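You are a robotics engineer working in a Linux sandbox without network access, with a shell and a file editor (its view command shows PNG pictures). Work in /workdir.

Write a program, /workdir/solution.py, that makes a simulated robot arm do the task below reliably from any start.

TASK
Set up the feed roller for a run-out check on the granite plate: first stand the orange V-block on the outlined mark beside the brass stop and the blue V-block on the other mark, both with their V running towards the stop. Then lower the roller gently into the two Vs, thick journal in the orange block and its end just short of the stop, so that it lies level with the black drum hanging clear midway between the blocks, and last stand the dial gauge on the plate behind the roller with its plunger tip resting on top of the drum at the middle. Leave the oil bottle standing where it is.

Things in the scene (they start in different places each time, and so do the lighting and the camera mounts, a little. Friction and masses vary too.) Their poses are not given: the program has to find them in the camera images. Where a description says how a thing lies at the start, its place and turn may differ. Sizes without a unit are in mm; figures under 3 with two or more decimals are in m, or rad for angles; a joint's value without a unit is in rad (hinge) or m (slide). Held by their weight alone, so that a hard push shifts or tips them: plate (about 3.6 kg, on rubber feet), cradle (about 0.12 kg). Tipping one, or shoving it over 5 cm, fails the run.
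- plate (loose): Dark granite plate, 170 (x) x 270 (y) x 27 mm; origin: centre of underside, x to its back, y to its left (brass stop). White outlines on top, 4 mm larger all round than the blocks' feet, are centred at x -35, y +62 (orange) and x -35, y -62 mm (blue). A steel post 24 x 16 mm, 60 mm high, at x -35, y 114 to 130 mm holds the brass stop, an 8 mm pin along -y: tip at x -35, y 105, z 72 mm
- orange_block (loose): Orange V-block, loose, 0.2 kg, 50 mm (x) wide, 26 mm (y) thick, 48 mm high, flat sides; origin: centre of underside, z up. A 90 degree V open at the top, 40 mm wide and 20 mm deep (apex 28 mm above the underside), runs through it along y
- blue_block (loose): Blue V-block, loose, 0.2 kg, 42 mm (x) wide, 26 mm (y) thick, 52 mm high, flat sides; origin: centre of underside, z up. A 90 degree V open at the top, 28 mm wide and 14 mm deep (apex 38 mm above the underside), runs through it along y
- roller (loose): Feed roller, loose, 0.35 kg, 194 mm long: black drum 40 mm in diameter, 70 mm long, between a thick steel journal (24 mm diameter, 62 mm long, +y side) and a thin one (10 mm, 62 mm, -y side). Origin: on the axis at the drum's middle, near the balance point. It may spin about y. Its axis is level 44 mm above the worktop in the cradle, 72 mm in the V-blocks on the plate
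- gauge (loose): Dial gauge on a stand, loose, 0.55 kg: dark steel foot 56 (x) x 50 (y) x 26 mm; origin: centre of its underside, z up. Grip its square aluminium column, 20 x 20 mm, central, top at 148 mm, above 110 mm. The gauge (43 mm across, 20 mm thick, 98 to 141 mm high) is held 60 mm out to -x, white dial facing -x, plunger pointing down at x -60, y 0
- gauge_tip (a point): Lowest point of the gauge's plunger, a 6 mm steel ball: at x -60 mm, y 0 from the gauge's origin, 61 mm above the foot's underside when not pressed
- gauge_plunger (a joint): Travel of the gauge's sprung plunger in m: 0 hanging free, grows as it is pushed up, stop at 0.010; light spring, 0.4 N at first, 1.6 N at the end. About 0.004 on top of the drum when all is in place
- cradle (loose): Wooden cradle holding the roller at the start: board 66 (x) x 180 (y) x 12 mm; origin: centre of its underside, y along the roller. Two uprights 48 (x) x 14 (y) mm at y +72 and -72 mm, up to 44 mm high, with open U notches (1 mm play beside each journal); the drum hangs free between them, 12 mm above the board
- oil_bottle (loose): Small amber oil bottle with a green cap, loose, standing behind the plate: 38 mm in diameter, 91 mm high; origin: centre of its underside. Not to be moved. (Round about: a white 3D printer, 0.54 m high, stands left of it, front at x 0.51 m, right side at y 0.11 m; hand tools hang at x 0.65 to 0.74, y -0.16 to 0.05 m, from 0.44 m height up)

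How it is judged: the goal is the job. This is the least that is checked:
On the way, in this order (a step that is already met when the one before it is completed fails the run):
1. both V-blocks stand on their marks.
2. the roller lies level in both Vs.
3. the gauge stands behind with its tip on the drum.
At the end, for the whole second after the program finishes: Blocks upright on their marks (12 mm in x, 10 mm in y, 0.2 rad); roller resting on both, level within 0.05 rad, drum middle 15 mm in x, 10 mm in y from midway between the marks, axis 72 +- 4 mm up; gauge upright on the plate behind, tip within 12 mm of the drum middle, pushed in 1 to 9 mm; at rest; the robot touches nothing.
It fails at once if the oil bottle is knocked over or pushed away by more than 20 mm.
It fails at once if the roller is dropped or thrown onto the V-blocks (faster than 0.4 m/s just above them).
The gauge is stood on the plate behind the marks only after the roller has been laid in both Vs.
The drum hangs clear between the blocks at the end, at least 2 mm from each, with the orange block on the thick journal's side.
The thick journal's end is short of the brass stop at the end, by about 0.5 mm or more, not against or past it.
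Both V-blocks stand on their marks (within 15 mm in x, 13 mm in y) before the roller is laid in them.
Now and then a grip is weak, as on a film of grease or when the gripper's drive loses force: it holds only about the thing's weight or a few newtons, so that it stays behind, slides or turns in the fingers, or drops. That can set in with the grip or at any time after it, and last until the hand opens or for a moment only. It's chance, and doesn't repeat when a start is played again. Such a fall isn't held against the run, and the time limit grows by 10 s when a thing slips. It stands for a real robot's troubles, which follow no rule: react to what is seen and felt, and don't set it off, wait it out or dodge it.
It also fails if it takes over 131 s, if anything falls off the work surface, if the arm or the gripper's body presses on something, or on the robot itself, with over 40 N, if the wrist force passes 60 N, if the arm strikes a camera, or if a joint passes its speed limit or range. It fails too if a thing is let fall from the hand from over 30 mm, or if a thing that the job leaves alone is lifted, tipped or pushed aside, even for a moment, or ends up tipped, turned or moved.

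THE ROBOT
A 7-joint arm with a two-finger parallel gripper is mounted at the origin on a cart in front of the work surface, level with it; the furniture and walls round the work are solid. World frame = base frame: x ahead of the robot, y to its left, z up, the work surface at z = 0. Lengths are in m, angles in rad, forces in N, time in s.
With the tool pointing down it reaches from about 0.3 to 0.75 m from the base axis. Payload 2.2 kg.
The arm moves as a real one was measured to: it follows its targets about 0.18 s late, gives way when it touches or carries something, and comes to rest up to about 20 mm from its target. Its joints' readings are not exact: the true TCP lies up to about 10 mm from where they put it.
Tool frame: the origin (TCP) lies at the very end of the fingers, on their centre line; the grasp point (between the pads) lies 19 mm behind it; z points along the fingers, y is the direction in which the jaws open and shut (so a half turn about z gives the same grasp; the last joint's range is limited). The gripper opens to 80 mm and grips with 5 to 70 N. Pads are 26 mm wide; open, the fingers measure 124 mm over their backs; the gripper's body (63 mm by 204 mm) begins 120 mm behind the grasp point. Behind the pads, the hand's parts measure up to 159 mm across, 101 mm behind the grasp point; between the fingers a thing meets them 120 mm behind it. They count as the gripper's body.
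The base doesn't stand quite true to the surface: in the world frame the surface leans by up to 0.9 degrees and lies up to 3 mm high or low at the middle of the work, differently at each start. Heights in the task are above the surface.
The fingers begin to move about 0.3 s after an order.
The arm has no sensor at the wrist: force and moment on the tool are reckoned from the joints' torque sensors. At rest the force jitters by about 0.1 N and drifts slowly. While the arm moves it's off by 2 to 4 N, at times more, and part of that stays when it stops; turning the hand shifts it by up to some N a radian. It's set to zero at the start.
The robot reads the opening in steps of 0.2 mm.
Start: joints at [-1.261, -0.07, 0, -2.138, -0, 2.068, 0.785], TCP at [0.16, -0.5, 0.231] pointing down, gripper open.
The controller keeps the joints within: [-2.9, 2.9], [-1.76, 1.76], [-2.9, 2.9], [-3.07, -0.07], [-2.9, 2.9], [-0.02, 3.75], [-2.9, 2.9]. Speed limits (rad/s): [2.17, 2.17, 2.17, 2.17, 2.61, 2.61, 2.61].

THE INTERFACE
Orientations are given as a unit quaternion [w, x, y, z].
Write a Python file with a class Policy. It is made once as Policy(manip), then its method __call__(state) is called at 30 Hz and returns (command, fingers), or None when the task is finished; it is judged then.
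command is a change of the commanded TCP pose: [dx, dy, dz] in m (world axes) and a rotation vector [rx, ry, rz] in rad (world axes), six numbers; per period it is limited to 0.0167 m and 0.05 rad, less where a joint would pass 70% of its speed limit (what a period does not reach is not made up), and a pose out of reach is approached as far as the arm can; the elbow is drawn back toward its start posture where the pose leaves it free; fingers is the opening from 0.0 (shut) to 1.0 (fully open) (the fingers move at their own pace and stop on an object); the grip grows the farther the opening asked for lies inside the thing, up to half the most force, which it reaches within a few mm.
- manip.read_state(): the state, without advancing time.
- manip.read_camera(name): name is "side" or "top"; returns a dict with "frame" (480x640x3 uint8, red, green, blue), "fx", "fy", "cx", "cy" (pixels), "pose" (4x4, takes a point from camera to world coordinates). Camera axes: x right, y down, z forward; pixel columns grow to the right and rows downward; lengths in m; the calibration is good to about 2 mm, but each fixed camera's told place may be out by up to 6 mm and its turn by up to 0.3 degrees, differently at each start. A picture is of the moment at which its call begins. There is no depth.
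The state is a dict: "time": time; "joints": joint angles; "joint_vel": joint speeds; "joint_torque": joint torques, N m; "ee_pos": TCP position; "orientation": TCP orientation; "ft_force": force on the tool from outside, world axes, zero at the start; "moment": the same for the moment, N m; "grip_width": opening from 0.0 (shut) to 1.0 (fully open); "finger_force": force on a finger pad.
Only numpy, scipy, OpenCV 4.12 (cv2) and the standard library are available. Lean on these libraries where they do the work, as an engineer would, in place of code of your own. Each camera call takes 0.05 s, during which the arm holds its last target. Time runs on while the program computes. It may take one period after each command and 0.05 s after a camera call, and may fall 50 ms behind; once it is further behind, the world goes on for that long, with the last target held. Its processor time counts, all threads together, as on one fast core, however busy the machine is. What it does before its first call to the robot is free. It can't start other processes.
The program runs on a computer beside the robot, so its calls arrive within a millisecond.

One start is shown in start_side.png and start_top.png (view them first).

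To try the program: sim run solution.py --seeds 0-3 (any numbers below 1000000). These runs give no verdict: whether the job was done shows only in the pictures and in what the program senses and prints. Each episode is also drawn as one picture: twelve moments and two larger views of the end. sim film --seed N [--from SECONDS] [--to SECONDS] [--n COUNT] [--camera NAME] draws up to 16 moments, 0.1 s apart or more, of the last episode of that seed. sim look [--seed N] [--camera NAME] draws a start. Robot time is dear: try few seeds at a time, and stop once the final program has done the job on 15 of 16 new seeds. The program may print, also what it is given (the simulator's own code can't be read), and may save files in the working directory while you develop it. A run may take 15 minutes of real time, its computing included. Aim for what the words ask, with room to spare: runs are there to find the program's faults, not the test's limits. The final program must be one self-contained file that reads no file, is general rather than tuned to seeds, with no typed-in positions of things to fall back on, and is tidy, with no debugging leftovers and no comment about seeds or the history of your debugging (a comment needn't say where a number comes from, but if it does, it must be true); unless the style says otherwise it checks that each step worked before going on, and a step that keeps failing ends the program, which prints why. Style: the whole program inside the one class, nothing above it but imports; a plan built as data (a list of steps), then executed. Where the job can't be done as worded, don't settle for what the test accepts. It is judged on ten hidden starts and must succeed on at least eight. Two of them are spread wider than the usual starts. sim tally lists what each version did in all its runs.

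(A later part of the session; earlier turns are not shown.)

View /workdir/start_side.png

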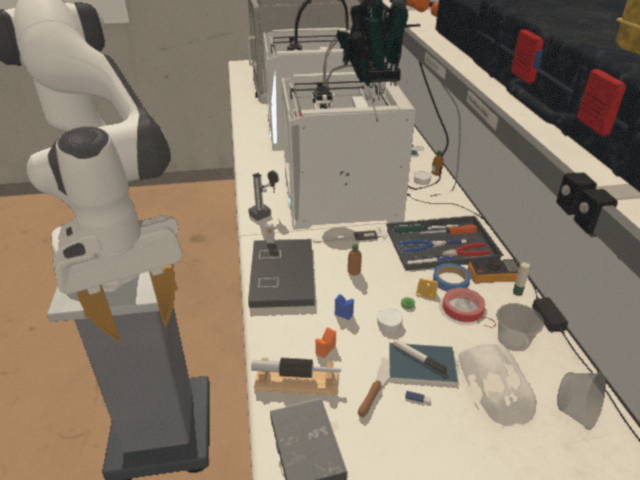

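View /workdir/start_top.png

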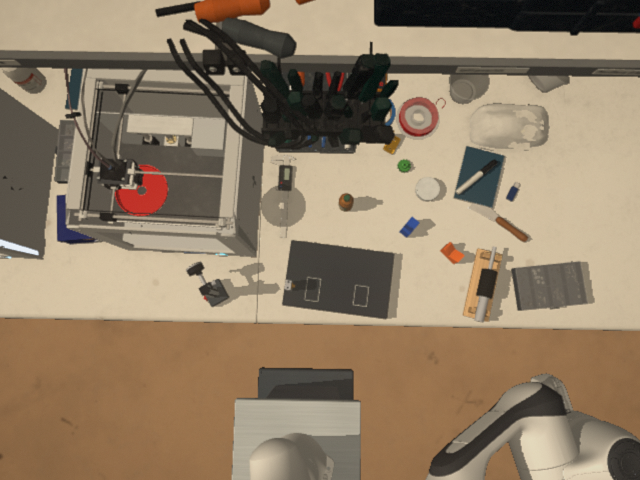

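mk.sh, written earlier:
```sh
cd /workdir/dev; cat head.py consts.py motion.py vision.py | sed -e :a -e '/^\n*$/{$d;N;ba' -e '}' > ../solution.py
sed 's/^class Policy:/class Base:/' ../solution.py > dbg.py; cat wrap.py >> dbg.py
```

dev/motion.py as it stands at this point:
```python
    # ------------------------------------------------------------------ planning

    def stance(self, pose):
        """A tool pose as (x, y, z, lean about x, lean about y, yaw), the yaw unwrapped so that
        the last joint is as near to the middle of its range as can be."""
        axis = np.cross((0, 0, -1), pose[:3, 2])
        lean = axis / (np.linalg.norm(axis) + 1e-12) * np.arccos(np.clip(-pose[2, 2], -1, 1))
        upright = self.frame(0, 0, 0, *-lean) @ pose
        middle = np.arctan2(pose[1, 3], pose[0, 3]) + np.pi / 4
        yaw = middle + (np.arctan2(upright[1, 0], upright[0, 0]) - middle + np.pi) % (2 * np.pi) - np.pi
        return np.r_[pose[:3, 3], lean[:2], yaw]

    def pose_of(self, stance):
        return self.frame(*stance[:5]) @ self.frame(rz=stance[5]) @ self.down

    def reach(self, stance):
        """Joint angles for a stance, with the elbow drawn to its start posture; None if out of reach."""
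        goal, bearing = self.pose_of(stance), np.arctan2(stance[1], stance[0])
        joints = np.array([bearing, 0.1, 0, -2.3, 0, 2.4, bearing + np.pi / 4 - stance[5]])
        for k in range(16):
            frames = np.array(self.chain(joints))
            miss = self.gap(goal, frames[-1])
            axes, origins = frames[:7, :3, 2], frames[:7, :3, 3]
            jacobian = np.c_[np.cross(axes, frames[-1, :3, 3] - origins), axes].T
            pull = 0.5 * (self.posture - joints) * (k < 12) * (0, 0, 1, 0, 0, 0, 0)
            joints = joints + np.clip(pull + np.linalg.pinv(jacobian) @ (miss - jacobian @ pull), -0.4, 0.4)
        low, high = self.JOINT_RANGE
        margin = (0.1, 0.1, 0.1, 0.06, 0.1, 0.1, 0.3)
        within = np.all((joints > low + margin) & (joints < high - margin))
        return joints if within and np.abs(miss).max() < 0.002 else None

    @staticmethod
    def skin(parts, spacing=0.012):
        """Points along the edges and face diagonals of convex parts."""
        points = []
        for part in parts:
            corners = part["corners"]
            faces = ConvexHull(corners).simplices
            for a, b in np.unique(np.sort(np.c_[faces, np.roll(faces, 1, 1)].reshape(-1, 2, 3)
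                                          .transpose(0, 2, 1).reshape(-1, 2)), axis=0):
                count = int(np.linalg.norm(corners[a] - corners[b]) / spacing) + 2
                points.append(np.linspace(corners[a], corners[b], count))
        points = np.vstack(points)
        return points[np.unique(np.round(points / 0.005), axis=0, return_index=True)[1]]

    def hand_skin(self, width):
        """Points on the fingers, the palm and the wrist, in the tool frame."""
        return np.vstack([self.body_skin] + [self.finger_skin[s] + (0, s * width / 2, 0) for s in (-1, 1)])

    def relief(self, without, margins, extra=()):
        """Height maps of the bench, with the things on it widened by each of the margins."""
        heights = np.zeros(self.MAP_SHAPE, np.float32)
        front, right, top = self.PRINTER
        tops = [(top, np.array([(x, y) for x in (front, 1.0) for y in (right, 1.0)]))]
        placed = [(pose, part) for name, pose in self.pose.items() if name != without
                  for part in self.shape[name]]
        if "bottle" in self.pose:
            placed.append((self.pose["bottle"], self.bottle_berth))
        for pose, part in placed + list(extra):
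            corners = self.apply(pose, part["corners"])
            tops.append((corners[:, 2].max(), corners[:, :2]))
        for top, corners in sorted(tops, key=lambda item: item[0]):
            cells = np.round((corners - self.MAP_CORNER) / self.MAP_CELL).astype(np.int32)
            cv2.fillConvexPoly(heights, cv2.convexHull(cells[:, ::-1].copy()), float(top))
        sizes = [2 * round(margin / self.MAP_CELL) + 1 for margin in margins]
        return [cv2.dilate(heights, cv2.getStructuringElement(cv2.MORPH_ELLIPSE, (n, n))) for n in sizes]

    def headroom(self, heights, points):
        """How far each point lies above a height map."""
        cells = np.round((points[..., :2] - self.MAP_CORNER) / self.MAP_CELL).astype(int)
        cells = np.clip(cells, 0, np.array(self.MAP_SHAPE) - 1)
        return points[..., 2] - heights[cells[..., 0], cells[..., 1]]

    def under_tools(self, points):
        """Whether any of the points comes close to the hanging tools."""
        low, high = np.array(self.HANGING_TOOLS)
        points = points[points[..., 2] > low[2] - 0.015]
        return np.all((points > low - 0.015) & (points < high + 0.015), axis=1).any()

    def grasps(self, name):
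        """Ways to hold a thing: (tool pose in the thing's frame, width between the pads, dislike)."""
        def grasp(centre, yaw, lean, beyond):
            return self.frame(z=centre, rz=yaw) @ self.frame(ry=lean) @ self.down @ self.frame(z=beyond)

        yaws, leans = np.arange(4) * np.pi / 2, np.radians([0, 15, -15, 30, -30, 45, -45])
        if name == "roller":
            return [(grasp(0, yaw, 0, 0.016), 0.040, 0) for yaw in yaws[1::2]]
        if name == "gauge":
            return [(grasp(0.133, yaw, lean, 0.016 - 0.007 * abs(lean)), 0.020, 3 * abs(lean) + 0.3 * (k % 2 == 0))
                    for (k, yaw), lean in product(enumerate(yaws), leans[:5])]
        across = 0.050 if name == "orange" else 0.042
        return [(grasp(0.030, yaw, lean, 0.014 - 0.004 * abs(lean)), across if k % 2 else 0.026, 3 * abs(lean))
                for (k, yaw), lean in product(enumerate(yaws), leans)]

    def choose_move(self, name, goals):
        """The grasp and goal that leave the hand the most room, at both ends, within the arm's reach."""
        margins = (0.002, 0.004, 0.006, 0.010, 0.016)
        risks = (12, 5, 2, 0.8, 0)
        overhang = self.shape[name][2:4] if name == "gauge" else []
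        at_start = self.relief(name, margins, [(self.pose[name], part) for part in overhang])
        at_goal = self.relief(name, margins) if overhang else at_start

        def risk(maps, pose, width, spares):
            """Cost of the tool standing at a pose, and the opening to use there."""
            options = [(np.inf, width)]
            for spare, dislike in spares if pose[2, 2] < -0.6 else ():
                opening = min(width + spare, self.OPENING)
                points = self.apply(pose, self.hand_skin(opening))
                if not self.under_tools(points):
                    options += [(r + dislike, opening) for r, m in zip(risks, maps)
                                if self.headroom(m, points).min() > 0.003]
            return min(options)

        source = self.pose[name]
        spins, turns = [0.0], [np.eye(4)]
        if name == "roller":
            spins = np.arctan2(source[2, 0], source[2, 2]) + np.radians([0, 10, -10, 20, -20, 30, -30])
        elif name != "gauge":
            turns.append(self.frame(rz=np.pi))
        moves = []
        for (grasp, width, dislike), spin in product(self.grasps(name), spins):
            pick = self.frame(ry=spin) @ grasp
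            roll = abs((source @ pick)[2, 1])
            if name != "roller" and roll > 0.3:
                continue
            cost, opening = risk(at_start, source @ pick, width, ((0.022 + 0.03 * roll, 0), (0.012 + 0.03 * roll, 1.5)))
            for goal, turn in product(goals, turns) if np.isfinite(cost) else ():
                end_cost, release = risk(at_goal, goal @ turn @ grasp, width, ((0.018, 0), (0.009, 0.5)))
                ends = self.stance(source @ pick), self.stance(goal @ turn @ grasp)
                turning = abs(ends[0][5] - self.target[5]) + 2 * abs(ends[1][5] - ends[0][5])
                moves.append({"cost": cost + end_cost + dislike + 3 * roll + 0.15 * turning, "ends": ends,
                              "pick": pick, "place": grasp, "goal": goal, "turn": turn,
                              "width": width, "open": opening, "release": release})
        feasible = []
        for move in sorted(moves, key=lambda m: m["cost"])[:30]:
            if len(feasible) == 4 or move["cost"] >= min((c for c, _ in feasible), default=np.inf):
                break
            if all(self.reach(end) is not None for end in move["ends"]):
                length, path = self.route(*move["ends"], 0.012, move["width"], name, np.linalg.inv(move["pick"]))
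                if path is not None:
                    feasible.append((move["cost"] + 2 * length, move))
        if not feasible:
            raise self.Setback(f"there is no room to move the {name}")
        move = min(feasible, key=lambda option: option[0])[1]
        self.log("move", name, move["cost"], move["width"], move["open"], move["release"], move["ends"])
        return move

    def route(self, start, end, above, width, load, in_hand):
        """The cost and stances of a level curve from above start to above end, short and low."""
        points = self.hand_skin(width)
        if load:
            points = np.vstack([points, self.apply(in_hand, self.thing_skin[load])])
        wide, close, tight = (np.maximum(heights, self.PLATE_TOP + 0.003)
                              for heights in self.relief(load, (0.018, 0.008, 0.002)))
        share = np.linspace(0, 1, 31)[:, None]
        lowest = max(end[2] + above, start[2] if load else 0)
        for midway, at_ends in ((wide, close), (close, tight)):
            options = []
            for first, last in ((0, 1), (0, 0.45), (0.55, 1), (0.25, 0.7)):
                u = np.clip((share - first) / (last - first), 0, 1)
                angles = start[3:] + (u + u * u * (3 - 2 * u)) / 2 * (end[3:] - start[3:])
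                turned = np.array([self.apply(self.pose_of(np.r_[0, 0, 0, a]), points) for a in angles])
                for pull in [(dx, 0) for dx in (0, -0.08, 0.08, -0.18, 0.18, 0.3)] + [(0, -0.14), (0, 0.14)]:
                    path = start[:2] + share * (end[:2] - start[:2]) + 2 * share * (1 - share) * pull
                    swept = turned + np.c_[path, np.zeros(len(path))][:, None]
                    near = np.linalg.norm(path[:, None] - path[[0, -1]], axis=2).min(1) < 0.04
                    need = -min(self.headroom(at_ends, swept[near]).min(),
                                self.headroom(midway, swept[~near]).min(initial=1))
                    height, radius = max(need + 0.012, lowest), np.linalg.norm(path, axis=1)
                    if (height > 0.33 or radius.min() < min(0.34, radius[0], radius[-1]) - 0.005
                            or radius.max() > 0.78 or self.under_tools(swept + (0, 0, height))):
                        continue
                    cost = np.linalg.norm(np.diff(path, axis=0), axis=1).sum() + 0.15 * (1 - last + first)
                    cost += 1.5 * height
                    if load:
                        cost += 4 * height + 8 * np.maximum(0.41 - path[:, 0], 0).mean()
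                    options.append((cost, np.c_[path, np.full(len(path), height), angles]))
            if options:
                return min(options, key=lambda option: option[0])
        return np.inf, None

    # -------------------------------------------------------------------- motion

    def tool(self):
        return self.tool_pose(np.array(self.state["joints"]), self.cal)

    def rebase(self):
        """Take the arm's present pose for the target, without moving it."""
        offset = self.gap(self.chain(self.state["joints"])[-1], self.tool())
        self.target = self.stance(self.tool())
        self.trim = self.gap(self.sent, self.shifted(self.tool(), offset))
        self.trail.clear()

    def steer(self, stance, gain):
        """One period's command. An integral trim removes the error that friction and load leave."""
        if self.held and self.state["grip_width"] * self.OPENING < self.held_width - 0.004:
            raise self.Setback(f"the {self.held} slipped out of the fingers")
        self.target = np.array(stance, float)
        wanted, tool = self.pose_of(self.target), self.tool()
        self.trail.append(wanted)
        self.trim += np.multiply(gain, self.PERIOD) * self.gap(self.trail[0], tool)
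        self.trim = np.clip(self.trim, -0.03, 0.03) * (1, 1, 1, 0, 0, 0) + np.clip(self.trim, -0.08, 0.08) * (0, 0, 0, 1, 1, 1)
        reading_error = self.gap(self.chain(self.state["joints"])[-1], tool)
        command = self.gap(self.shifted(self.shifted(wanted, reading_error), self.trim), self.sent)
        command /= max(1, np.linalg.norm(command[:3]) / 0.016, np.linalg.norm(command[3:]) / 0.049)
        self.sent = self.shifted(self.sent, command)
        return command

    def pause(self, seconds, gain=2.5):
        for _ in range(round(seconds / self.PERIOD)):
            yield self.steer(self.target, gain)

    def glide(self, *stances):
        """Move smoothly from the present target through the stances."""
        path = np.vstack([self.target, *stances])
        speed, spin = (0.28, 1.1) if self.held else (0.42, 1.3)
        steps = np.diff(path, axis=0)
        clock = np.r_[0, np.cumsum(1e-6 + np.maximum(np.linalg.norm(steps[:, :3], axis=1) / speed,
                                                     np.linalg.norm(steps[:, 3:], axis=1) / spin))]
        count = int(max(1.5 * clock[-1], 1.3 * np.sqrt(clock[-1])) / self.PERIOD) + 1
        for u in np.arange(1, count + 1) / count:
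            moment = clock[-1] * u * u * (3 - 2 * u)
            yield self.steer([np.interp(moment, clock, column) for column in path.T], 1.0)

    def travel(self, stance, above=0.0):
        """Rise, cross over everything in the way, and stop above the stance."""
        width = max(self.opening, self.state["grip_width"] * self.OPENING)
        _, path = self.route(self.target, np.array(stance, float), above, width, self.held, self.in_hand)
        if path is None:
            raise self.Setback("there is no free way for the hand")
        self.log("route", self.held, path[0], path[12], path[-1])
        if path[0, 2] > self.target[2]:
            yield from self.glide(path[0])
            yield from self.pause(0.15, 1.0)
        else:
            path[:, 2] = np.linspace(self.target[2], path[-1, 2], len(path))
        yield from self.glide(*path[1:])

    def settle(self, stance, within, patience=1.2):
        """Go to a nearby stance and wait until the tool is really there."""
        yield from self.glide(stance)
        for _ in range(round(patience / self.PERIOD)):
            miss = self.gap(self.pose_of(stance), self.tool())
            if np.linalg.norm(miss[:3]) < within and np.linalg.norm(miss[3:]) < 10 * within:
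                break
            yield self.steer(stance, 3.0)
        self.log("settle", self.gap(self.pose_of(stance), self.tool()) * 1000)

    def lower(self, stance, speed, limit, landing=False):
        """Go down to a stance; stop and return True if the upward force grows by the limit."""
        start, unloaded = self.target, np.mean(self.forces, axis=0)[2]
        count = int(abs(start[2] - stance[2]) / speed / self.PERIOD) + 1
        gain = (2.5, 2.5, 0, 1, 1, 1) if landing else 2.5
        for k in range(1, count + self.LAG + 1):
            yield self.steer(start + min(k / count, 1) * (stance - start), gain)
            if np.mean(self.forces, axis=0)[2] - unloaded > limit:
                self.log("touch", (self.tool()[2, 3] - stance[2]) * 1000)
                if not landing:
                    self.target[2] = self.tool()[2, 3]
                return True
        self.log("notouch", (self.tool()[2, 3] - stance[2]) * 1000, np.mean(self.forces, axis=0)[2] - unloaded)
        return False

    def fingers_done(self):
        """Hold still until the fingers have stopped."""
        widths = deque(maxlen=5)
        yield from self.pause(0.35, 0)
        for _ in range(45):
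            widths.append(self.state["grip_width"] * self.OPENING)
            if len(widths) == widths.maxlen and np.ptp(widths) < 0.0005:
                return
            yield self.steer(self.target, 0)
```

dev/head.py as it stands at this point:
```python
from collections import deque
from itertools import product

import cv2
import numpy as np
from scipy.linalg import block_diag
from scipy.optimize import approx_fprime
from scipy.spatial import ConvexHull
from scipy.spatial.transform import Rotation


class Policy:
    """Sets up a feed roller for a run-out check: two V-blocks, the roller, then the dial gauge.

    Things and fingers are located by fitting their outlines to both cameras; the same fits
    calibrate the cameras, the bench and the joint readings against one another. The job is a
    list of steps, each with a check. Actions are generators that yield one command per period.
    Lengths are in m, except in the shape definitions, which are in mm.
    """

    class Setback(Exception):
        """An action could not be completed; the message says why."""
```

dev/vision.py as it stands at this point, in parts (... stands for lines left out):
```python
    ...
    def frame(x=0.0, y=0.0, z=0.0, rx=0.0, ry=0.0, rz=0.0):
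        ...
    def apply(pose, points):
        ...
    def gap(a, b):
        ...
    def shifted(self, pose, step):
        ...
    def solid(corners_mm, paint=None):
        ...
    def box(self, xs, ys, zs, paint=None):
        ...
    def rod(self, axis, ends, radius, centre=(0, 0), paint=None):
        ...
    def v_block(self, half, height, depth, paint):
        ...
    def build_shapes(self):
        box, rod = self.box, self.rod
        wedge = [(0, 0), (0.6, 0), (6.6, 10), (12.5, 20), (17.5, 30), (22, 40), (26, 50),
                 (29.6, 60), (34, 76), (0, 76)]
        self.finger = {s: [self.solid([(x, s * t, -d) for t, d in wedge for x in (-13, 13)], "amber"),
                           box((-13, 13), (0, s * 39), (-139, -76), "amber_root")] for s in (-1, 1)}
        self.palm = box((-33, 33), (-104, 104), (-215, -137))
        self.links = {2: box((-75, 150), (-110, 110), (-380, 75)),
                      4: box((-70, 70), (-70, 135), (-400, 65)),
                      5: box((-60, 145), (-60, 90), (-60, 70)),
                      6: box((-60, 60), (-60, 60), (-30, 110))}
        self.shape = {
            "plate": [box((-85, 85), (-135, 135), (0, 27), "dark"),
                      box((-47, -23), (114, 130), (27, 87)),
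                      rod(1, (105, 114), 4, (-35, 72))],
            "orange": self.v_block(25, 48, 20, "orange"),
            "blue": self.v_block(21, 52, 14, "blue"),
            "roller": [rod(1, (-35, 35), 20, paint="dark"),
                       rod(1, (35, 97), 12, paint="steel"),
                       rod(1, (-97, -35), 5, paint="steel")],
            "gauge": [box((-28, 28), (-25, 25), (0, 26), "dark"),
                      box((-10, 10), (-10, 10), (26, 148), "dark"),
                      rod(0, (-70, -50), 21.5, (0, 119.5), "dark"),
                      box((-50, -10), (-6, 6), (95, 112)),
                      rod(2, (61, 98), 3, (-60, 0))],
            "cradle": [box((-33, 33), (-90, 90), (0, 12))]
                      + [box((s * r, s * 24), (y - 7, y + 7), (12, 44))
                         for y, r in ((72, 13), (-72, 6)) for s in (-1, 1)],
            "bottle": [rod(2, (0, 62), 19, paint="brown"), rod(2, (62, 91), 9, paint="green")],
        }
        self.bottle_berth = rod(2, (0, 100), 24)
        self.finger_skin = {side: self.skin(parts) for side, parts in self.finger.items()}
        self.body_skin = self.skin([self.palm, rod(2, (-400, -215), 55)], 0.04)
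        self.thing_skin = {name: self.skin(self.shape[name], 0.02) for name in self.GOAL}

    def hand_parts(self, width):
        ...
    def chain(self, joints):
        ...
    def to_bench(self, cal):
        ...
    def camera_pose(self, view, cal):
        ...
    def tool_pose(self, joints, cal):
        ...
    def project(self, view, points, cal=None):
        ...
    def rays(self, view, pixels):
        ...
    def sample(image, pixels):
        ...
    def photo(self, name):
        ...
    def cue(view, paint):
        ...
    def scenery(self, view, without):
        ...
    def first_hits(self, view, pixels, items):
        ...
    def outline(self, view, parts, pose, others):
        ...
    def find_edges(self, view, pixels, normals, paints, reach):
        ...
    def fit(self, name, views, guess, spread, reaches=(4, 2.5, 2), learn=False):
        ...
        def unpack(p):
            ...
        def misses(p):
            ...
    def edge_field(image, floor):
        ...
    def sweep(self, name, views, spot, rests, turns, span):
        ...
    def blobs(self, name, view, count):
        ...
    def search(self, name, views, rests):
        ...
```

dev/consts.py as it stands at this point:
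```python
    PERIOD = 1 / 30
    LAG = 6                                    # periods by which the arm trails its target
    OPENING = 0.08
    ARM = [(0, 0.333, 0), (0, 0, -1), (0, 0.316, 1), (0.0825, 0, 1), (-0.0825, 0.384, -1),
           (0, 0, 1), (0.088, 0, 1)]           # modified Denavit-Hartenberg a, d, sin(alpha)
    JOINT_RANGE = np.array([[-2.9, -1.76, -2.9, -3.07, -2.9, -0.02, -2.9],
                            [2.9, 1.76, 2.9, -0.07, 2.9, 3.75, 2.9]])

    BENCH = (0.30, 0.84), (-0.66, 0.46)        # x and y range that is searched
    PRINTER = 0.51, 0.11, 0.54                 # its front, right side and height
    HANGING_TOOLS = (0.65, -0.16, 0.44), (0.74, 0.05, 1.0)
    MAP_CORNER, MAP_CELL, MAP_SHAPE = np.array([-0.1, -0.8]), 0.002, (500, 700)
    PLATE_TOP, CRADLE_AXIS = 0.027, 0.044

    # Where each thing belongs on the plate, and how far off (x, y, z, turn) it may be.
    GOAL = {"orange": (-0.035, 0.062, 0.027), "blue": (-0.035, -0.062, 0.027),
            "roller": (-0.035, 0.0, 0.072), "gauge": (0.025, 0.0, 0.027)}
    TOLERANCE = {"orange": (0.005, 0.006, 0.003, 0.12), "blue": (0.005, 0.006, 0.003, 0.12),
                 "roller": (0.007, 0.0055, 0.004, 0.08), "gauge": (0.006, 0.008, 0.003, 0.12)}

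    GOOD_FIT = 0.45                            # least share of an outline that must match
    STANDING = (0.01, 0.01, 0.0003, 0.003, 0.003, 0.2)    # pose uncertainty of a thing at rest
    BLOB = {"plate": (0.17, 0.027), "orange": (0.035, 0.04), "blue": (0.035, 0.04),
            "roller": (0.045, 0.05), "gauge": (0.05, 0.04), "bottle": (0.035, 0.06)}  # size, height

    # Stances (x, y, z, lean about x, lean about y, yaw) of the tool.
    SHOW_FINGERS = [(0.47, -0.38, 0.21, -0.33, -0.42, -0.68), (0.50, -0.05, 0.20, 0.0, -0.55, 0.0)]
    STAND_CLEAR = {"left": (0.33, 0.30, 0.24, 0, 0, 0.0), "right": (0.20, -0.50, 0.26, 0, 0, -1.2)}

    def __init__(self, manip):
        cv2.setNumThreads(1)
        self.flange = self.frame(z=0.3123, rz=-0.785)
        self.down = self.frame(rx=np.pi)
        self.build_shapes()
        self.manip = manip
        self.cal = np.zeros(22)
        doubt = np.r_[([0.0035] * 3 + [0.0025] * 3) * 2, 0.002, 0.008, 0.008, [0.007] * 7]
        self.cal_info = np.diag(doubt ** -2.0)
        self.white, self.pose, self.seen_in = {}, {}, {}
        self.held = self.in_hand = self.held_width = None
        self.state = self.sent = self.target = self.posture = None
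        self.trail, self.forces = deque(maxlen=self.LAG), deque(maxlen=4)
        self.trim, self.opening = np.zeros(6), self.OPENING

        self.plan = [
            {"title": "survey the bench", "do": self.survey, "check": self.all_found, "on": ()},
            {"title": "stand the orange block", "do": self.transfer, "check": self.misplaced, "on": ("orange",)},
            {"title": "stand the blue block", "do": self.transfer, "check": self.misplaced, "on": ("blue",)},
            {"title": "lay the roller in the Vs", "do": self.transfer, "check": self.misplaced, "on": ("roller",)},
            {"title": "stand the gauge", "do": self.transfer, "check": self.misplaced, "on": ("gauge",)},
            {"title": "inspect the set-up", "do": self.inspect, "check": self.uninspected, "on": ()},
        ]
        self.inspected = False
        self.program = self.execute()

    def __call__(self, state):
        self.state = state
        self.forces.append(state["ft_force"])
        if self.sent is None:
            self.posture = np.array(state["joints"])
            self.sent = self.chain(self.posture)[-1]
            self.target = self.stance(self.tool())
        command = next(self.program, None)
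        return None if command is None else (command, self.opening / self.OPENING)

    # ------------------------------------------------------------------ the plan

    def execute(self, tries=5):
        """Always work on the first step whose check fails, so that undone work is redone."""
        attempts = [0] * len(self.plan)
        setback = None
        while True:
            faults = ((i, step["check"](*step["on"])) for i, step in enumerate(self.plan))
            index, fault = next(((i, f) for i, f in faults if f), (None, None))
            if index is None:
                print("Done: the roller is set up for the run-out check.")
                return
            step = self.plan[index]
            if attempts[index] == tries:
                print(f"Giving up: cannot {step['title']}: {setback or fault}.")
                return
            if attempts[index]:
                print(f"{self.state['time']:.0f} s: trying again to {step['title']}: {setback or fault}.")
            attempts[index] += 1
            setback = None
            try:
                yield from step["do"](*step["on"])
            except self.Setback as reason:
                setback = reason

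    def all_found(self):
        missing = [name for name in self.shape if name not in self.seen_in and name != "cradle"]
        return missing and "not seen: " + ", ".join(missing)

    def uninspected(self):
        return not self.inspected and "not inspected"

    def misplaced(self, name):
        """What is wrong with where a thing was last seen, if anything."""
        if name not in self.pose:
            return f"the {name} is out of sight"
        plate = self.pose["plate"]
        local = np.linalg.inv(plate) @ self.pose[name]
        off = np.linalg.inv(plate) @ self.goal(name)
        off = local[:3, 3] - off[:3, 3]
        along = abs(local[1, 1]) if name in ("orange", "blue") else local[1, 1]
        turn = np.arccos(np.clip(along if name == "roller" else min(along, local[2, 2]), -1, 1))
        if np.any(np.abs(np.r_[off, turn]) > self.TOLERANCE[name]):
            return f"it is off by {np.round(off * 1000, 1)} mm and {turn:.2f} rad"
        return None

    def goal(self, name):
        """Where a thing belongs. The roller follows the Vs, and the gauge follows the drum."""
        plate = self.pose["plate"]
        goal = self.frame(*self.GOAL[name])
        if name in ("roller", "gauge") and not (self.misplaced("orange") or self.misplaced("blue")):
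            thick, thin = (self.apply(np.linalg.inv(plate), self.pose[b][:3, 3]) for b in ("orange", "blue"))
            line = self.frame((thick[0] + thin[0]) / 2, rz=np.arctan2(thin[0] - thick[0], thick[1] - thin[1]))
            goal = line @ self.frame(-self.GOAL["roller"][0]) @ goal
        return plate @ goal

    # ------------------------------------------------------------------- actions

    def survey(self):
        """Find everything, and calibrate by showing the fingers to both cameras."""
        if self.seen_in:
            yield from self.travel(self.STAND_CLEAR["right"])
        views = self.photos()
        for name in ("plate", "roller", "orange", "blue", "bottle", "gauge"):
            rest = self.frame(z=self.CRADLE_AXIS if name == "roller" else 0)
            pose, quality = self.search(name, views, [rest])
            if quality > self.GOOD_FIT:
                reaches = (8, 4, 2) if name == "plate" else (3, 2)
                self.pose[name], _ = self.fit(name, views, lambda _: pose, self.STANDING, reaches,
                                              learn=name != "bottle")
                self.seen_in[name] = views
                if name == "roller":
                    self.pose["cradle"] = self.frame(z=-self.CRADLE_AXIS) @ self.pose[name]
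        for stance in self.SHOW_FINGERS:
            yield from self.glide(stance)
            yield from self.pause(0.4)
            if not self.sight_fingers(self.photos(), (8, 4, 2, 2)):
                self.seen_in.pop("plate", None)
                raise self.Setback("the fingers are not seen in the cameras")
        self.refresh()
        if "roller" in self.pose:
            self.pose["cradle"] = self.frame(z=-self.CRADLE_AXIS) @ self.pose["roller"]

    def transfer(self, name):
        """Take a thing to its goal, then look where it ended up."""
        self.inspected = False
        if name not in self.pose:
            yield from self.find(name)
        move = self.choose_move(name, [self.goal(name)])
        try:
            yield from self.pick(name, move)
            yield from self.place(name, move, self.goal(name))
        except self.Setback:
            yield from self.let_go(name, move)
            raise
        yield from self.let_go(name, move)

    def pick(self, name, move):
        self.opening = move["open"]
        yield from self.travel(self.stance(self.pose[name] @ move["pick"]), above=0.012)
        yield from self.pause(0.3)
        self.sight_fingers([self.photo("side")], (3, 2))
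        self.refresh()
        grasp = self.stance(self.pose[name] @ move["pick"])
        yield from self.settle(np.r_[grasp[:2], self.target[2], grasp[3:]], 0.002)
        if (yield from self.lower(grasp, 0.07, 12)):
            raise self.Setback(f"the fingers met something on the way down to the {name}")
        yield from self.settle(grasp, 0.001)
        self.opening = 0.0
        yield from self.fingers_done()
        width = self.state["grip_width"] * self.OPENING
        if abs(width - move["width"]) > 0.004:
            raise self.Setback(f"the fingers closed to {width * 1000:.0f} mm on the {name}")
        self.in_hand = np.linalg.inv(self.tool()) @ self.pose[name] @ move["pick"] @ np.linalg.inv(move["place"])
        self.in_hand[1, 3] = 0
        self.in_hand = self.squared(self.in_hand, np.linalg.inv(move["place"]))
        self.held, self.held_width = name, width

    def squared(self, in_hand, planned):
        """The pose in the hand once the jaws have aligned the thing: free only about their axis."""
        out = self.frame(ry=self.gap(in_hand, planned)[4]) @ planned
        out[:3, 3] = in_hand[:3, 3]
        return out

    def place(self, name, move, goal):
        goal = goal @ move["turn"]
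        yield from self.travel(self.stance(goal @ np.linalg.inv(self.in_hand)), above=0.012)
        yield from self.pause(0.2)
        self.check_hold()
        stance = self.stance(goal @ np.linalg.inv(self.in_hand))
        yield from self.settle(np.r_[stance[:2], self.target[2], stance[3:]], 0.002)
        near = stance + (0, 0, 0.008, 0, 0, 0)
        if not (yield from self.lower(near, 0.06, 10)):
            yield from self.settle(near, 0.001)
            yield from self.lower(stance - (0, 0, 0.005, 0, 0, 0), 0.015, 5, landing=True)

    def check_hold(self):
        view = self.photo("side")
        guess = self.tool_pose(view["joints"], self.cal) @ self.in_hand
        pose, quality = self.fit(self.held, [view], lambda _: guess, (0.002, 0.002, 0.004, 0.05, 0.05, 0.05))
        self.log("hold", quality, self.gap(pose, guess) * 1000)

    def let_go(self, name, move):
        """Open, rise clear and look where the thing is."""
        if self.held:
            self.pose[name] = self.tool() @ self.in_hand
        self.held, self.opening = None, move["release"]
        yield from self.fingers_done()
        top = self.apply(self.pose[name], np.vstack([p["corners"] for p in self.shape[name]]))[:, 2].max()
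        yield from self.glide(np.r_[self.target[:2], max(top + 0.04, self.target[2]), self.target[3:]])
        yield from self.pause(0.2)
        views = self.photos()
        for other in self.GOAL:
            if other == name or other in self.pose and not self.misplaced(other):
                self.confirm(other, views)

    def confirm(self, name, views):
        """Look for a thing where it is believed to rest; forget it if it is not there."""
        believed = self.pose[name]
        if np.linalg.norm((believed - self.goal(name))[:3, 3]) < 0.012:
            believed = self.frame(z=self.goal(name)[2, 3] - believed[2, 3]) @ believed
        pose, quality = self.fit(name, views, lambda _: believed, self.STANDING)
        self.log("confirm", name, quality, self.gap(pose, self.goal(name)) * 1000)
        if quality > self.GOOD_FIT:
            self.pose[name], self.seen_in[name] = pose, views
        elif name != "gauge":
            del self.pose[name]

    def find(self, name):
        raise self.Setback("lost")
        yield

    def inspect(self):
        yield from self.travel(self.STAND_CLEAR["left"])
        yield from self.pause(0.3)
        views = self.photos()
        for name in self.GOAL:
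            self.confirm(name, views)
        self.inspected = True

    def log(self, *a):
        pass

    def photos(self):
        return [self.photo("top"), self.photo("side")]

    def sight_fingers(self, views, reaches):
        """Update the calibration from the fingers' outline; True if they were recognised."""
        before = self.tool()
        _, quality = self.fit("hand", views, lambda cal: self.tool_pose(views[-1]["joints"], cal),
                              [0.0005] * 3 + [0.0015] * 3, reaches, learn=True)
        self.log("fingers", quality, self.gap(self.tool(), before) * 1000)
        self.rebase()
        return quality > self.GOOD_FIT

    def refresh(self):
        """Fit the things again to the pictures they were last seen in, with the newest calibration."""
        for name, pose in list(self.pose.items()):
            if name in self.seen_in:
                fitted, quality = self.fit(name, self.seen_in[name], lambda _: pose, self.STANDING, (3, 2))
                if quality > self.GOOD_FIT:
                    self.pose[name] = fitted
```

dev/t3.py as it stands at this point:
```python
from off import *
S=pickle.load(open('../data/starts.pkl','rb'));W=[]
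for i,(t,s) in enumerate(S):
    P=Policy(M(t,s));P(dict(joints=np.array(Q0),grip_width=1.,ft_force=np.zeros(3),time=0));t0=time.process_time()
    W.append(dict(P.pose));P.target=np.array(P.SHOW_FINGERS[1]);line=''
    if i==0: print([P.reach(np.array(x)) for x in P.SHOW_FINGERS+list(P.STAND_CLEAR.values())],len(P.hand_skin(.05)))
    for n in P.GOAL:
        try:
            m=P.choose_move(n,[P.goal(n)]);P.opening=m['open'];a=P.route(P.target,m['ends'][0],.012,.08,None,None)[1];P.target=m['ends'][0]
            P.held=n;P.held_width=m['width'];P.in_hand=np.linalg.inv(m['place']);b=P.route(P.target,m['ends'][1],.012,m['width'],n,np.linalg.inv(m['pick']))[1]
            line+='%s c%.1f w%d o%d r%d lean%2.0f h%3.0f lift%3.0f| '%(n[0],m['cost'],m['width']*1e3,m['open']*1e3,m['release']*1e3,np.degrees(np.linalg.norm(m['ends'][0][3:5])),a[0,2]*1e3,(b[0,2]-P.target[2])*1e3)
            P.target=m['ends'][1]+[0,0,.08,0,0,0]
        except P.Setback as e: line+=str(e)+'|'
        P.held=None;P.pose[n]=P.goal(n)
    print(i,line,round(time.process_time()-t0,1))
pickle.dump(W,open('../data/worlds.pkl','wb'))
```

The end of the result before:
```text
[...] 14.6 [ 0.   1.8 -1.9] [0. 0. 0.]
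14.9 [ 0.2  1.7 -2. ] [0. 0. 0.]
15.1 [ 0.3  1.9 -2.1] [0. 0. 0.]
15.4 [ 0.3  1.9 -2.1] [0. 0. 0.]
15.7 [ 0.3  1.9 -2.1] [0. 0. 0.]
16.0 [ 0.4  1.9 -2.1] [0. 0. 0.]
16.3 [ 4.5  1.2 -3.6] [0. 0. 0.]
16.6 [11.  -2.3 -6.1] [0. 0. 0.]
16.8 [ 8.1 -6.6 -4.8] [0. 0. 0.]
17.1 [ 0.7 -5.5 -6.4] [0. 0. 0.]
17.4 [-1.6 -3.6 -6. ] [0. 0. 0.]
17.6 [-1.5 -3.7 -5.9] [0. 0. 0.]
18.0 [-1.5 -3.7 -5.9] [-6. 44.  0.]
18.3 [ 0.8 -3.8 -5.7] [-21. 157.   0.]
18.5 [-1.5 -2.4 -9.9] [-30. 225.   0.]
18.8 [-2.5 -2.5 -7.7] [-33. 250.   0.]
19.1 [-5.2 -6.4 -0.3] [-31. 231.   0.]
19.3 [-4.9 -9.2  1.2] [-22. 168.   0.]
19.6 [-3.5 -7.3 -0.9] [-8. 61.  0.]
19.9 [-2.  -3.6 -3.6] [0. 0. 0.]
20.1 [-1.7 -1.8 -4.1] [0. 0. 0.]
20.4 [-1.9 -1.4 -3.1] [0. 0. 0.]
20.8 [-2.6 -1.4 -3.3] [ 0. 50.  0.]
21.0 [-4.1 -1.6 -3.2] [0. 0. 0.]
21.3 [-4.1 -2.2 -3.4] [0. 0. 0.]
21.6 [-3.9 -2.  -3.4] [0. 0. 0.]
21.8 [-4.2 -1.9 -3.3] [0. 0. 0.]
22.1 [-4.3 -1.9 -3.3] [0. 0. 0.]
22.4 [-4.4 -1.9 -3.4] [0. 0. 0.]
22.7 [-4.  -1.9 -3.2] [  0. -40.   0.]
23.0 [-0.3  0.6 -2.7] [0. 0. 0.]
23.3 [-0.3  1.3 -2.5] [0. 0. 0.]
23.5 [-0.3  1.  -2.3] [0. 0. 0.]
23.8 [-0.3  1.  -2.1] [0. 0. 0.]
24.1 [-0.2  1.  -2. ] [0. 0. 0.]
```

```bash
cd /workdir/dev; python3 - <<'E'
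def sub(s,a,b):
    assert a in s,a
    return s.replace(a,b)
def between(s,a,b,new):
    i=s.index(a);j=s.index(b,i);return s[:i]+new+s[j:]
s=open('motion.py').read()
s=between(s,'    @staticmethod\n    def skin','    def hand_skin','''    @staticmethod
    def skin(parts, spacing):
        """Points along the edges and face diagonals of convex parts."""
        points = []
        for part in parts:
            for face in part["corners"][ConvexHull(part["corners"]).simplices]:
                for a, b in combinations(face, 2):
                    points.append(np.linspace(a, b, int(np.linalg.norm(a - b) / spacing) + 2))
        points = np.vstack(points)
        return points[np.unique(np.round(points / 0.005), axis=0, return_index=True)[1]]

''')
s=sub(s,"low[2] - 0.015]","low[2] - 0.012]");s=sub(s,"(points > low - 0.015) & (points < high + 0.015)","(points > low - 0.012) & (points < high + 0.012)")
s=between(s,'    def grasps(','    def choose_move','''    def grasps(self, name):
        """Ways to hold a thing: (tool pose in the thing's frame, width between the pads, dislike)."""
        def grasp(centre, yaw, lean, beyond):
            return self.frame(z=centre, rz=yaw) @ self.frame(ry=lean) @ self.down @ self.frame(z=beyond)

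        yaws, leans = np.arange(4) * np.pi / 2, np.radians([0, 15, -15, 30, -30, 45, -45])
        if name == "roller":
            return [(grasp(0, yaw, 0, beyond), 0.040, dislike)
                    for yaw in yaws[1::2] for beyond, dislike in ((0.019, 0), (0.013, 1))]
        if name == "gauge":
            return [(grasp(0.133, yaw, lean, 0.016 - 0.007 * abs(lean)), 0.020, 3 * abs(lean))
                    for yaw, lean in product(yaws, leans[:5])]
        widths = [0.026, 0.050 if name == "orange" else 0.042] * 2
        holds = [(0.028, lean, 0.016 - 0.005 * abs(lean), 3 * abs(lean)) for lean in leans]
        holds += [(0.026, lean, beyond, 4 - 100 * beyond) for lean in np.radians([45, -45, 135, -135])
                  for beyond in (0.008, -0.002)]
        return [(grasp(centre, yaw, lean, beyond), width, dislike)
                for (yaw, width), (centre, lean, beyond, dislike) in product(zip(yaws, widths), holds)]

''')
s=sub(s,'''        feasible = []
''','''        feasible, relief = [], self.route_relief(name)
''')
s=sub(s,'''self.route(*move["ends"], 0.012, move["width"], name, np.linalg.inv(move["pick"]))''','''self.route(*move["ends"], relief, move["width"], name, np.linalg.inv(move["pick"]))''')
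s=sub(s,'''        if not feasible:
            raise self.Setback(f"there is no room to move the {name}")
''','''        if not feasible:
            return None
''')
s=sub(s,'''                moves.append({''','''                if not np.isfinite(end_cost):
                    continue
                moves.append({''')
s=between(s,'    def route(','    # -------------------------------------------------------------------- motion','''    def route_relief(self, load):
        """Height maps for travelling, with a wide, a close and a tight berth. Their floor is
        the plate's height, which also clears the low clutter on the bench."""
        return [np.maximum(heights, self.PLATE_TOP + 0.003) for heights in self.relief(load, (0.018, 0.008, 0.002))]

    def route(self, start, end, relief, width, load, in_hand):
        """The cost and stances of a short, low arch from above start to above end."""
        points = self.hand_skin(width)
        if load:
            points = np.vstack([points, self.apply(in_hand, self.thing_skin[load])])
        share = np.linspace(0, 1, 41)[:, None]
        for midway, at_ends in (relief[:2], relief[1:]):
            options = []
            for first, last in ((0, 1), (0, 0.45), (0.55, 1), (0.25, 0.7)):
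                u = np.clip((share - first) / (last - first), 0, 1)
                angles = start[3:] + (u + u * u * (3 - 2 * u)) / 2 * (end[3:] - start[3:])
                turned = np.array([self.apply(self.pose_of(np.r_[0, 0, 0, a]), points) for a in angles])
                for pull in [(dx, 0) for dx in (0, -0.08, 0.08, -0.18, 0.18, 0.3)] + [(0, -0.14), (0, 0.14)]:
                    path = start[:2] + share * (end[:2] - start[:2]) + 2 * share * (1 - share) * pull
                    radius = np.linalg.norm(path, axis=1)
                    if radius.min() < min(0.34, radius[0], radius[-1]) - 0.005 or radius.max() > 0.78:
                        continue
                    swept = turned + np.c_[path, np.zeros(len(path))][:, None]
                    near = np.linalg.norm(path[:, None] - path[[0, -1]], axis=2).min(1) < 0.04
                    need = np.empty(len(path))
                    need[near] = -self.headroom(at_ends, swept[near]).min(1)
                    need[~near] = -self.headroom(midway, swept[~near]).min(1)
                    need += 0.013
                    need[[0, -1]] = np.maximum(need[[0, -1]], (start[2], end[2] + 0.015))
                    arch = np.minimum(np.maximum.accumulate(need), np.maximum.accumulate(need[::-1])[::-1])
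                    height = uniform_filter1d(maximum_filter1d(arch, 11), 9, mode="nearest")
                    swept[..., 2] += height[:, None]
                    if height.max() > 0.33 or self.under_tools(swept):
                        continue
                    cost = np.linalg.norm(np.diff(path, axis=0), axis=1).sum() + 0.15 * (1 - last + first)
                    cost += 1.5 * height.max()
                    if load:
                        cost += 4 * height.mean() + 8 * np.maximum(0.41 - path[:, 0], 0).mean()
                    options.append((cost, np.c_[path, height, angles]))
            if options:
                return min(options, key=lambda option: option[0])
        return np.inf, None

''')
s=between(s,'    def rebase','    def fingers_done','''    def steer(self, stance, gain):
        """One period's command. Feedback on the joint readings removes the error that friction
        and load leave; it is measured against the earlier target that the arm is now following."""
        if self.held and self.state["grip_width"] * self.OPENING < self.held_width - 0.008:
            raise self.Setback(f"the {self.held} slipped out of the fingers")
        self.target = np.array(stance, float)
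        wanted, tool = self.pose_of(self.target), self.tool()
        self.trail.append(wanted)
        miss = self.gap(self.trail[0], tool)
        self.trim = np.clip(self.trim + gain * self.PERIOD * miss, -self.MOST_TRIM, self.MOST_TRIM)
        reading_error = self.gap(self.chain(self.state["joints"])[-1], tool)
        command = self.gap(self.shifted(wanted, reading_error + self.trim + 0.4 * miss), self.sent)
        command /= max(1, np.linalg.norm(command[:3]) / 0.016, np.linalg.norm(command[3:]) / 0.049)
        self.sent = self.shifted(self.sent, command)
        return command

    def pause(self, seconds, gain=2.0):
        for _ in range(round(seconds / self.PERIOD)):
            yield self.steer(self.target, gain)

    def course(self, stances, speed, spin):
        """Targets, one per period, that lead smoothly from the present one through the stances."""
        path = np.vstack([self.target, *stances])
        steps = np.diff(path, axis=0)
        clock = np.r_[0, np.cumsum(1e-6 + np.maximum(np.linalg.norm(steps[:, :3], axis=1) / speed,
                                                     np.linalg.norm(steps[:, 3:], axis=1) / spin))]
        count = int(max(1.5 * clock[-1], 1.4 * np.sqrt(clock[-1])) / self.PERIOD) + 1
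        u = np.arange(1, count + 1) / count
        return np.transpose([np.interp(clock[-1] * u * u * (3 - 2 * u), clock, column) for column in path.T])

    def glide(self, *stances):
        for stance in self.course(stances, *((0.28, 1.1) if self.held else (0.36, 1.2))):
            yield self.steer(stance, 0.6)

    def travel(self, stance):
        """Rise, cross over everything in the way, and stop above the stance."""
        width = max(self.opening, self.state["grip_width"] * self.OPENING)
        _, path = self.route(self.target, np.array(stance, float), self.route_relief(self.held), width,
                             self.held, self.in_hand)
        if path is None:
            raise self.Setback("there is no free way for the hand")
        self.log("route", self.held, path[0], path[20], path[-1])
        yield from self.glide(path[0])
        yield from self.pause(0.1, 0.6)
        yield from self.glide(*path[1:])

    def settle(self, stance, within, patience=1.2):
        """Go to a nearby stance and wait until the tool is really there."""
        for step in self.course([stance], 0.1, 0.6):
            yield self.steer(step, 3.0)
        for _ in range(round(patience / self.PERIOD)):
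            miss = self.gap(self.pose_of(stance), self.tool())
            if np.linalg.norm(miss[:3]) < within and np.linalg.norm(miss[3:]) < 10 * within:
                break
            yield self.steer(stance, 3.5)
        self.log("settle", self.gap(self.pose_of(stance), self.tool()) * 1000)

    def lower(self, stance, speed, limit):
        """Go down to a stance; stop and return True once the upward force has grown by the limit."""
        unloaded = np.mean(self.forces, axis=0)[2]
        for step in [*self.course([stance], speed, 0.5), *[stance] * self.LAG]:
            yield self.steer(step, 2.0)
            if np.mean(list(self.forces)[-3:], axis=0)[2] - unloaded > limit:
                self.log("touch", (self.tool()[2, 3] - stance[2]) * 1000)
                self.target[2] = self.tool()[2, 3]
                self.trail.clear()
                return True
        self.log("notouch", (self.tool()[2, 3] - stance[2]) * 1000, np.mean(self.forces, axis=0)[2] - unloaded)
        return False

''')
open('motion.py','w').write(s)

s=open('head.py').read()
s=sub(s,"import product","import combinations, product");s=sub(s,"from scipy.optimize","from scipy.ndimage import maximum_filter1d, uniform_filter1d\nfrom scipy.optimize")
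open('head.py','w').write(s)
s=open('vision.py').read()
s=sub(s,"(-215, -137))","(-206, -137))");s=sub(s,"self.skin(parts) for","self.skin(parts, 0.012) for")
s=sub(s,"self.skin([self.palm, rod(2, (-400, -215), 55)], 0.04)","self.skin([self.palm, box((-32, 32), (0, 90), (-262, -206)),\n                                    rod(2, (-400, -206), 49)], 0.04)")
open('vision.py','w').write(s)

s=open('consts.py').read()
s=sub(s,"LAG = 6                                    # periods by which the arm trails its target","LAG = 7                                    # periods by which the arm trails its target\n    MOST_TRIM = np.array([0.025] * 3 + [0.07] * 3)")
s=sub(s,"deque(maxlen=self.LAG), deque(maxlen=4)","deque(maxlen=self.LAG + 1), deque(maxlen=8)")
s=sub(s,"        self.rebase()\n","")
s=sub(s,"yield from self.pause(0.4)\n            if not self.sight","yield from self.pause(0.5, 0.6)\n            if not self.sight")
s=s.replace(", above=0.012)",")")
s=sub(s,'''        move = self.choose_move(name, [self.goal(name)])
''','''        move = self.choose_move(name, [self.goal(name)])
        if move is None:
            raise self.Setback(f"there is no room to move the {name}")
''')
s=sub(s,'''abs(width - move["width"]) > 0.004''','''not -0.007 < width - move["width"] < 0.002''')
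s=sub(s,"stance - (0, 0, 0.005, 0, 0, 0), 0.015, 5, landing=True)","stance - (0, 0, 0.012, 0, 0, 0), 0.014, 5)")
s=sub(s,"(0, 0, 0.008, 0, 0, 0)","(0, 0, 0.007, 0, 0, 0)")
s=sub(s,"self.lower(near, 0.06, 10)","self.lower(near, 0.08, 7)");s=sub(s,"self.lower(grasp, 0.07, 12)","self.lower(grasp, 0.09, 10)")
s=s.replace("yield from self.settle(near, 0.001)","yield from self.settle(near, 0.0015)").replace("yield from self.settle(grasp, 0.001)","yield from self.settle(grasp, 0.0015)")
open('consts.py','w').write(s)
s=open('t3.py').read()
s=s.replace(",.012,.08",",P.route_relief(None),.08").replace(",.012,m['width']",",P.route_relief(n),m['width']").replace("(b[0,2]-","(b[:,2].max()-").replace("except P.Setback","except TypeError")
open('t3.py','w').write(s)
E
sh mk.sh; OMP_NUM_THREADS=1 python3 t3.py
```

```text
[array([-0.679, -0.114, -0.   , -2.498,  0.03 ,  2.918,  0.758]), array([-0.073, -0.408, -0.016, -2.827,  0.228,  2.963,  0.483]), array([ 0.738, -0.317,  0.   , -2.374,  0.   ,  2.057,  1.523]), array([-1.19 , -0.052,  0.   , -2.041,  0.   ,  1.989,  0.795])] 593
0 o c0.3 w50 o72 r68 lean 0 h200 lift 43| b c0.3 w26 o48 r44 lean 0 h119 lift 88| r c0.5 w40 o62 r57 lean 0 h119 lift 69| g c1.0 w20 o42 r38 lean 0 h133 lift 44|  1.5
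1 o c0.3 w50 o72 r68 lean 0 h200 lift 43| b c0.1 w42 o64 r60 lean 0 h119 lift 43| r c0.7 w40 o62 r57 lean 0 h119 lift 69| g c1.2 w20 o42 r38 lean 0 h133 lift105|  1.5
2 o c0.4 w50 o72 r68 lean 0 h200 lift 43| b c0.4 w26 o48 r44 lean 0 h119 lift 43| r c0.4 w40 o62 r57 lean 0 h119 lift 68| g c1.5 w20 o42 r38 lean 0 h133 lift105|  1.5
3 o c3.5 w50 o72 r68 lean45 h200 lift100| b c0.4 w42 o64 r60 lean 0 h126 lift 43| r c0.7 w40 o62 r57 lean 0 h119 lift138| g c0.8 w20 o42 r38 lean 0 h133 lift 44|  1.5
4 o c5.3 w50 o72 r68 lean45 h200 lift104| b c0.5 w26 o48 r44 lean 0 h127 lift 43| r c0.5 w40 o62 r57 lean 0 h119 lift 69| g c1.8 w20 o42 r38 lean 0 h133 lift 44|  1.6
5 o c0.3 w50 o72 r68 lean 0 h200 lift 43| b c0.3 w26 o48 r44 lean 0 h119 lift 43| r c0.5 w40 o62 r57 lean 0 h119 lift 69| g c4.2 w20 o42 r38 lean30 h133 lift105|  1.6
6 o c1.1 w50 o72 r68 lean 0 h200 lift 78| b c0.1 w42 o64 r60 lean 0 h119 lift 43| r c0.7 w40 o62 r57 lean 0 h119 lift 69| g c0.9 w20 o42 r38 lean 0 h133 lift105|  1.9
7 o c0.2 w50 o72 r68 lean 0 h200 lift 43| b c0.2 w42 o64 r60 lean 0 h119 lift 43| r c0.7 w40 o62 r57 lean 0 h119 lift 69| g c1.8 w20 o42 r38 lean 0 h133 lift105|  1.4
8 o c0.4 w50 o72 r68 lean 0 h200 lift 43| b c0.4 w42 o64 r60 lean 0 h119 lift 43| r c0.7 w40 o62 r57 lean 0 h119 lift 68| 'NoneType' object is not subscriptable| 1.6
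9 o c0.4 w50 o72 r68 lean 0 h200 lift 43| b c0.5 w26 o48 r44 lean 0 h119 lift 43| r c0.5 w40 o62 r57 lean 0 h119 lift 69| g c1.5 w20 o42 r38 lean 0 h133 lift105|  1.5
10 o c0.5 w50 o72 r68 lean 0 h200 lift 43| b c0.1 w42 o64 r60 lean 0 h119 lift 43| r c0.7 w40 o62 r57 lean 0 h119 lift 69| g c1.0 w20 o42 r38 lean 0 h133 lift105|  1.6
11 o c0.4 w50 o72 r68 lean 0 h200 lift 43| b c0.4 w42 o64 r60 lean 0 h119 lift100| r c0.7 w40 o62 r57 lean 0 h119 lift138| g c1.0 w20 o42 r38 lean 0 h133 lift 44|  1.5
12 o c1.1 w50 o72 r68 lean 0 h200 lift 78| b c0.3 w42 o64 r60 lean 0 h119 lift 43| r c4.7 w40 o66 r57 lean30 h119 lift142| g c1.1 w20 o42 r38 lean 0 h139 lift 44|  1.4
13 o c0.3 w50 o72 r68 lean 0 h200 lift 43| b c0.4 w26 o48 r44 lean 0 h119 lift 43| r c0.4 w40 o62 r57 lean 0 h119 lift 68| g c2.0 w20 o42 r38 lean 0 h133 lift105|  1.5
14 o c1.8 w50 o72 r68 lean15 h200 lift 77| b c0.7 w42 o64 r60 lean 0 h121 lift100| r c0.6 w40 o62 r57 lean 0 h119 lift129| g c0.3 w20 o42 r38 lean 0 h133 lift 44|  1.4
15 o c0.4 w50 o72 r68 lean 0 h200 lift 43| b c1.4 w42 o64 r60 lean15 h119 lift 88| r c0.8 w40 o62 r57 lean 0 h121 lift 69| g c0.7 w20 o42 r38 lean 0 h133 lift 44|  1.4
16 o c0.4 w50 o72 r68 lean 0 h200 lift 43| b c0.4 w26 o48 r44 lean 0 h119 lift 88| r c0.4 w40 o62 r57 lean 0 h120 lift 69| g c0.3 w20 o42 r38 lean 0 h133 lift 44|  1.5
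17 o c0.2 w50 o72 r68 lean 0 h200 lift 78| b c0.2 w42 o64 r60 lean 0 h119 lift 43| r c0.7 w40 o62 r57 lean 0 h119 lift 68| g c3.1 w20 o42 r38 lean30 h133 lift106|  1.6
18 o c4.8 w26 o48 r34 lean15 h200 lift155| b c0.2 w26 o48 r44 lean 0 h121 lift 88| r c0.9 w40 o62 r57 lean 0 h119 lift138| g c1.4 w20 o42 r38 lean 0 h133 lift 44|  1.4
19 o c0.3 w50 o72 r68 lean 0 h200 lift100| b c0.0 w42 o64 r60 lean 0 h119 lift 43| r c0.6 w40 o62 r57 lean 0 h119 lift 69| g c0.8 w20 o42 r38 lean 0 h133 lift 57|  1.6
20 o c0.3 w50 o72 r68 lean 0 h200 lift 43| b c0.3 w42 o64 r60 lean 0 h119 lift 43| r c0.7 w40 o62 r57 lean 0 h119 lift 69| 'NoneType' object is not subscriptable| 1.5
21 o c0.2 w50 o72 r68 lean 0 h200 lift 43| b c0.3 w26 o48 r44 lean 0 h119 lift 43| r c0.5 w40 o62 r57 lean 0 h119 lift 69| g c1.7 w20 o42 r38 lean 0 h133 lift105|  1.4
22 o c0.4 w50 o72 r68 lean 0 h200 lift 43| b c0.6 w42 o64 r60 lean 0 h119 lift100| r c0.4 w40 o62 r57 lean 0 h119 lift 68| g c1.5 w20 o42 r38 lean15 h133 lift 44|  1.4
23 o c0.3 w50 o72 r68 lean 0 h200 lift 43| b c0.7 w42 o64 r60 lean 0 h119 lift100| r c0.7 w40 o62 r57 lean 0 h119 lift132| g c0.3 w20 o42 r38 lean 0 h133 lift 44|  1.4
```

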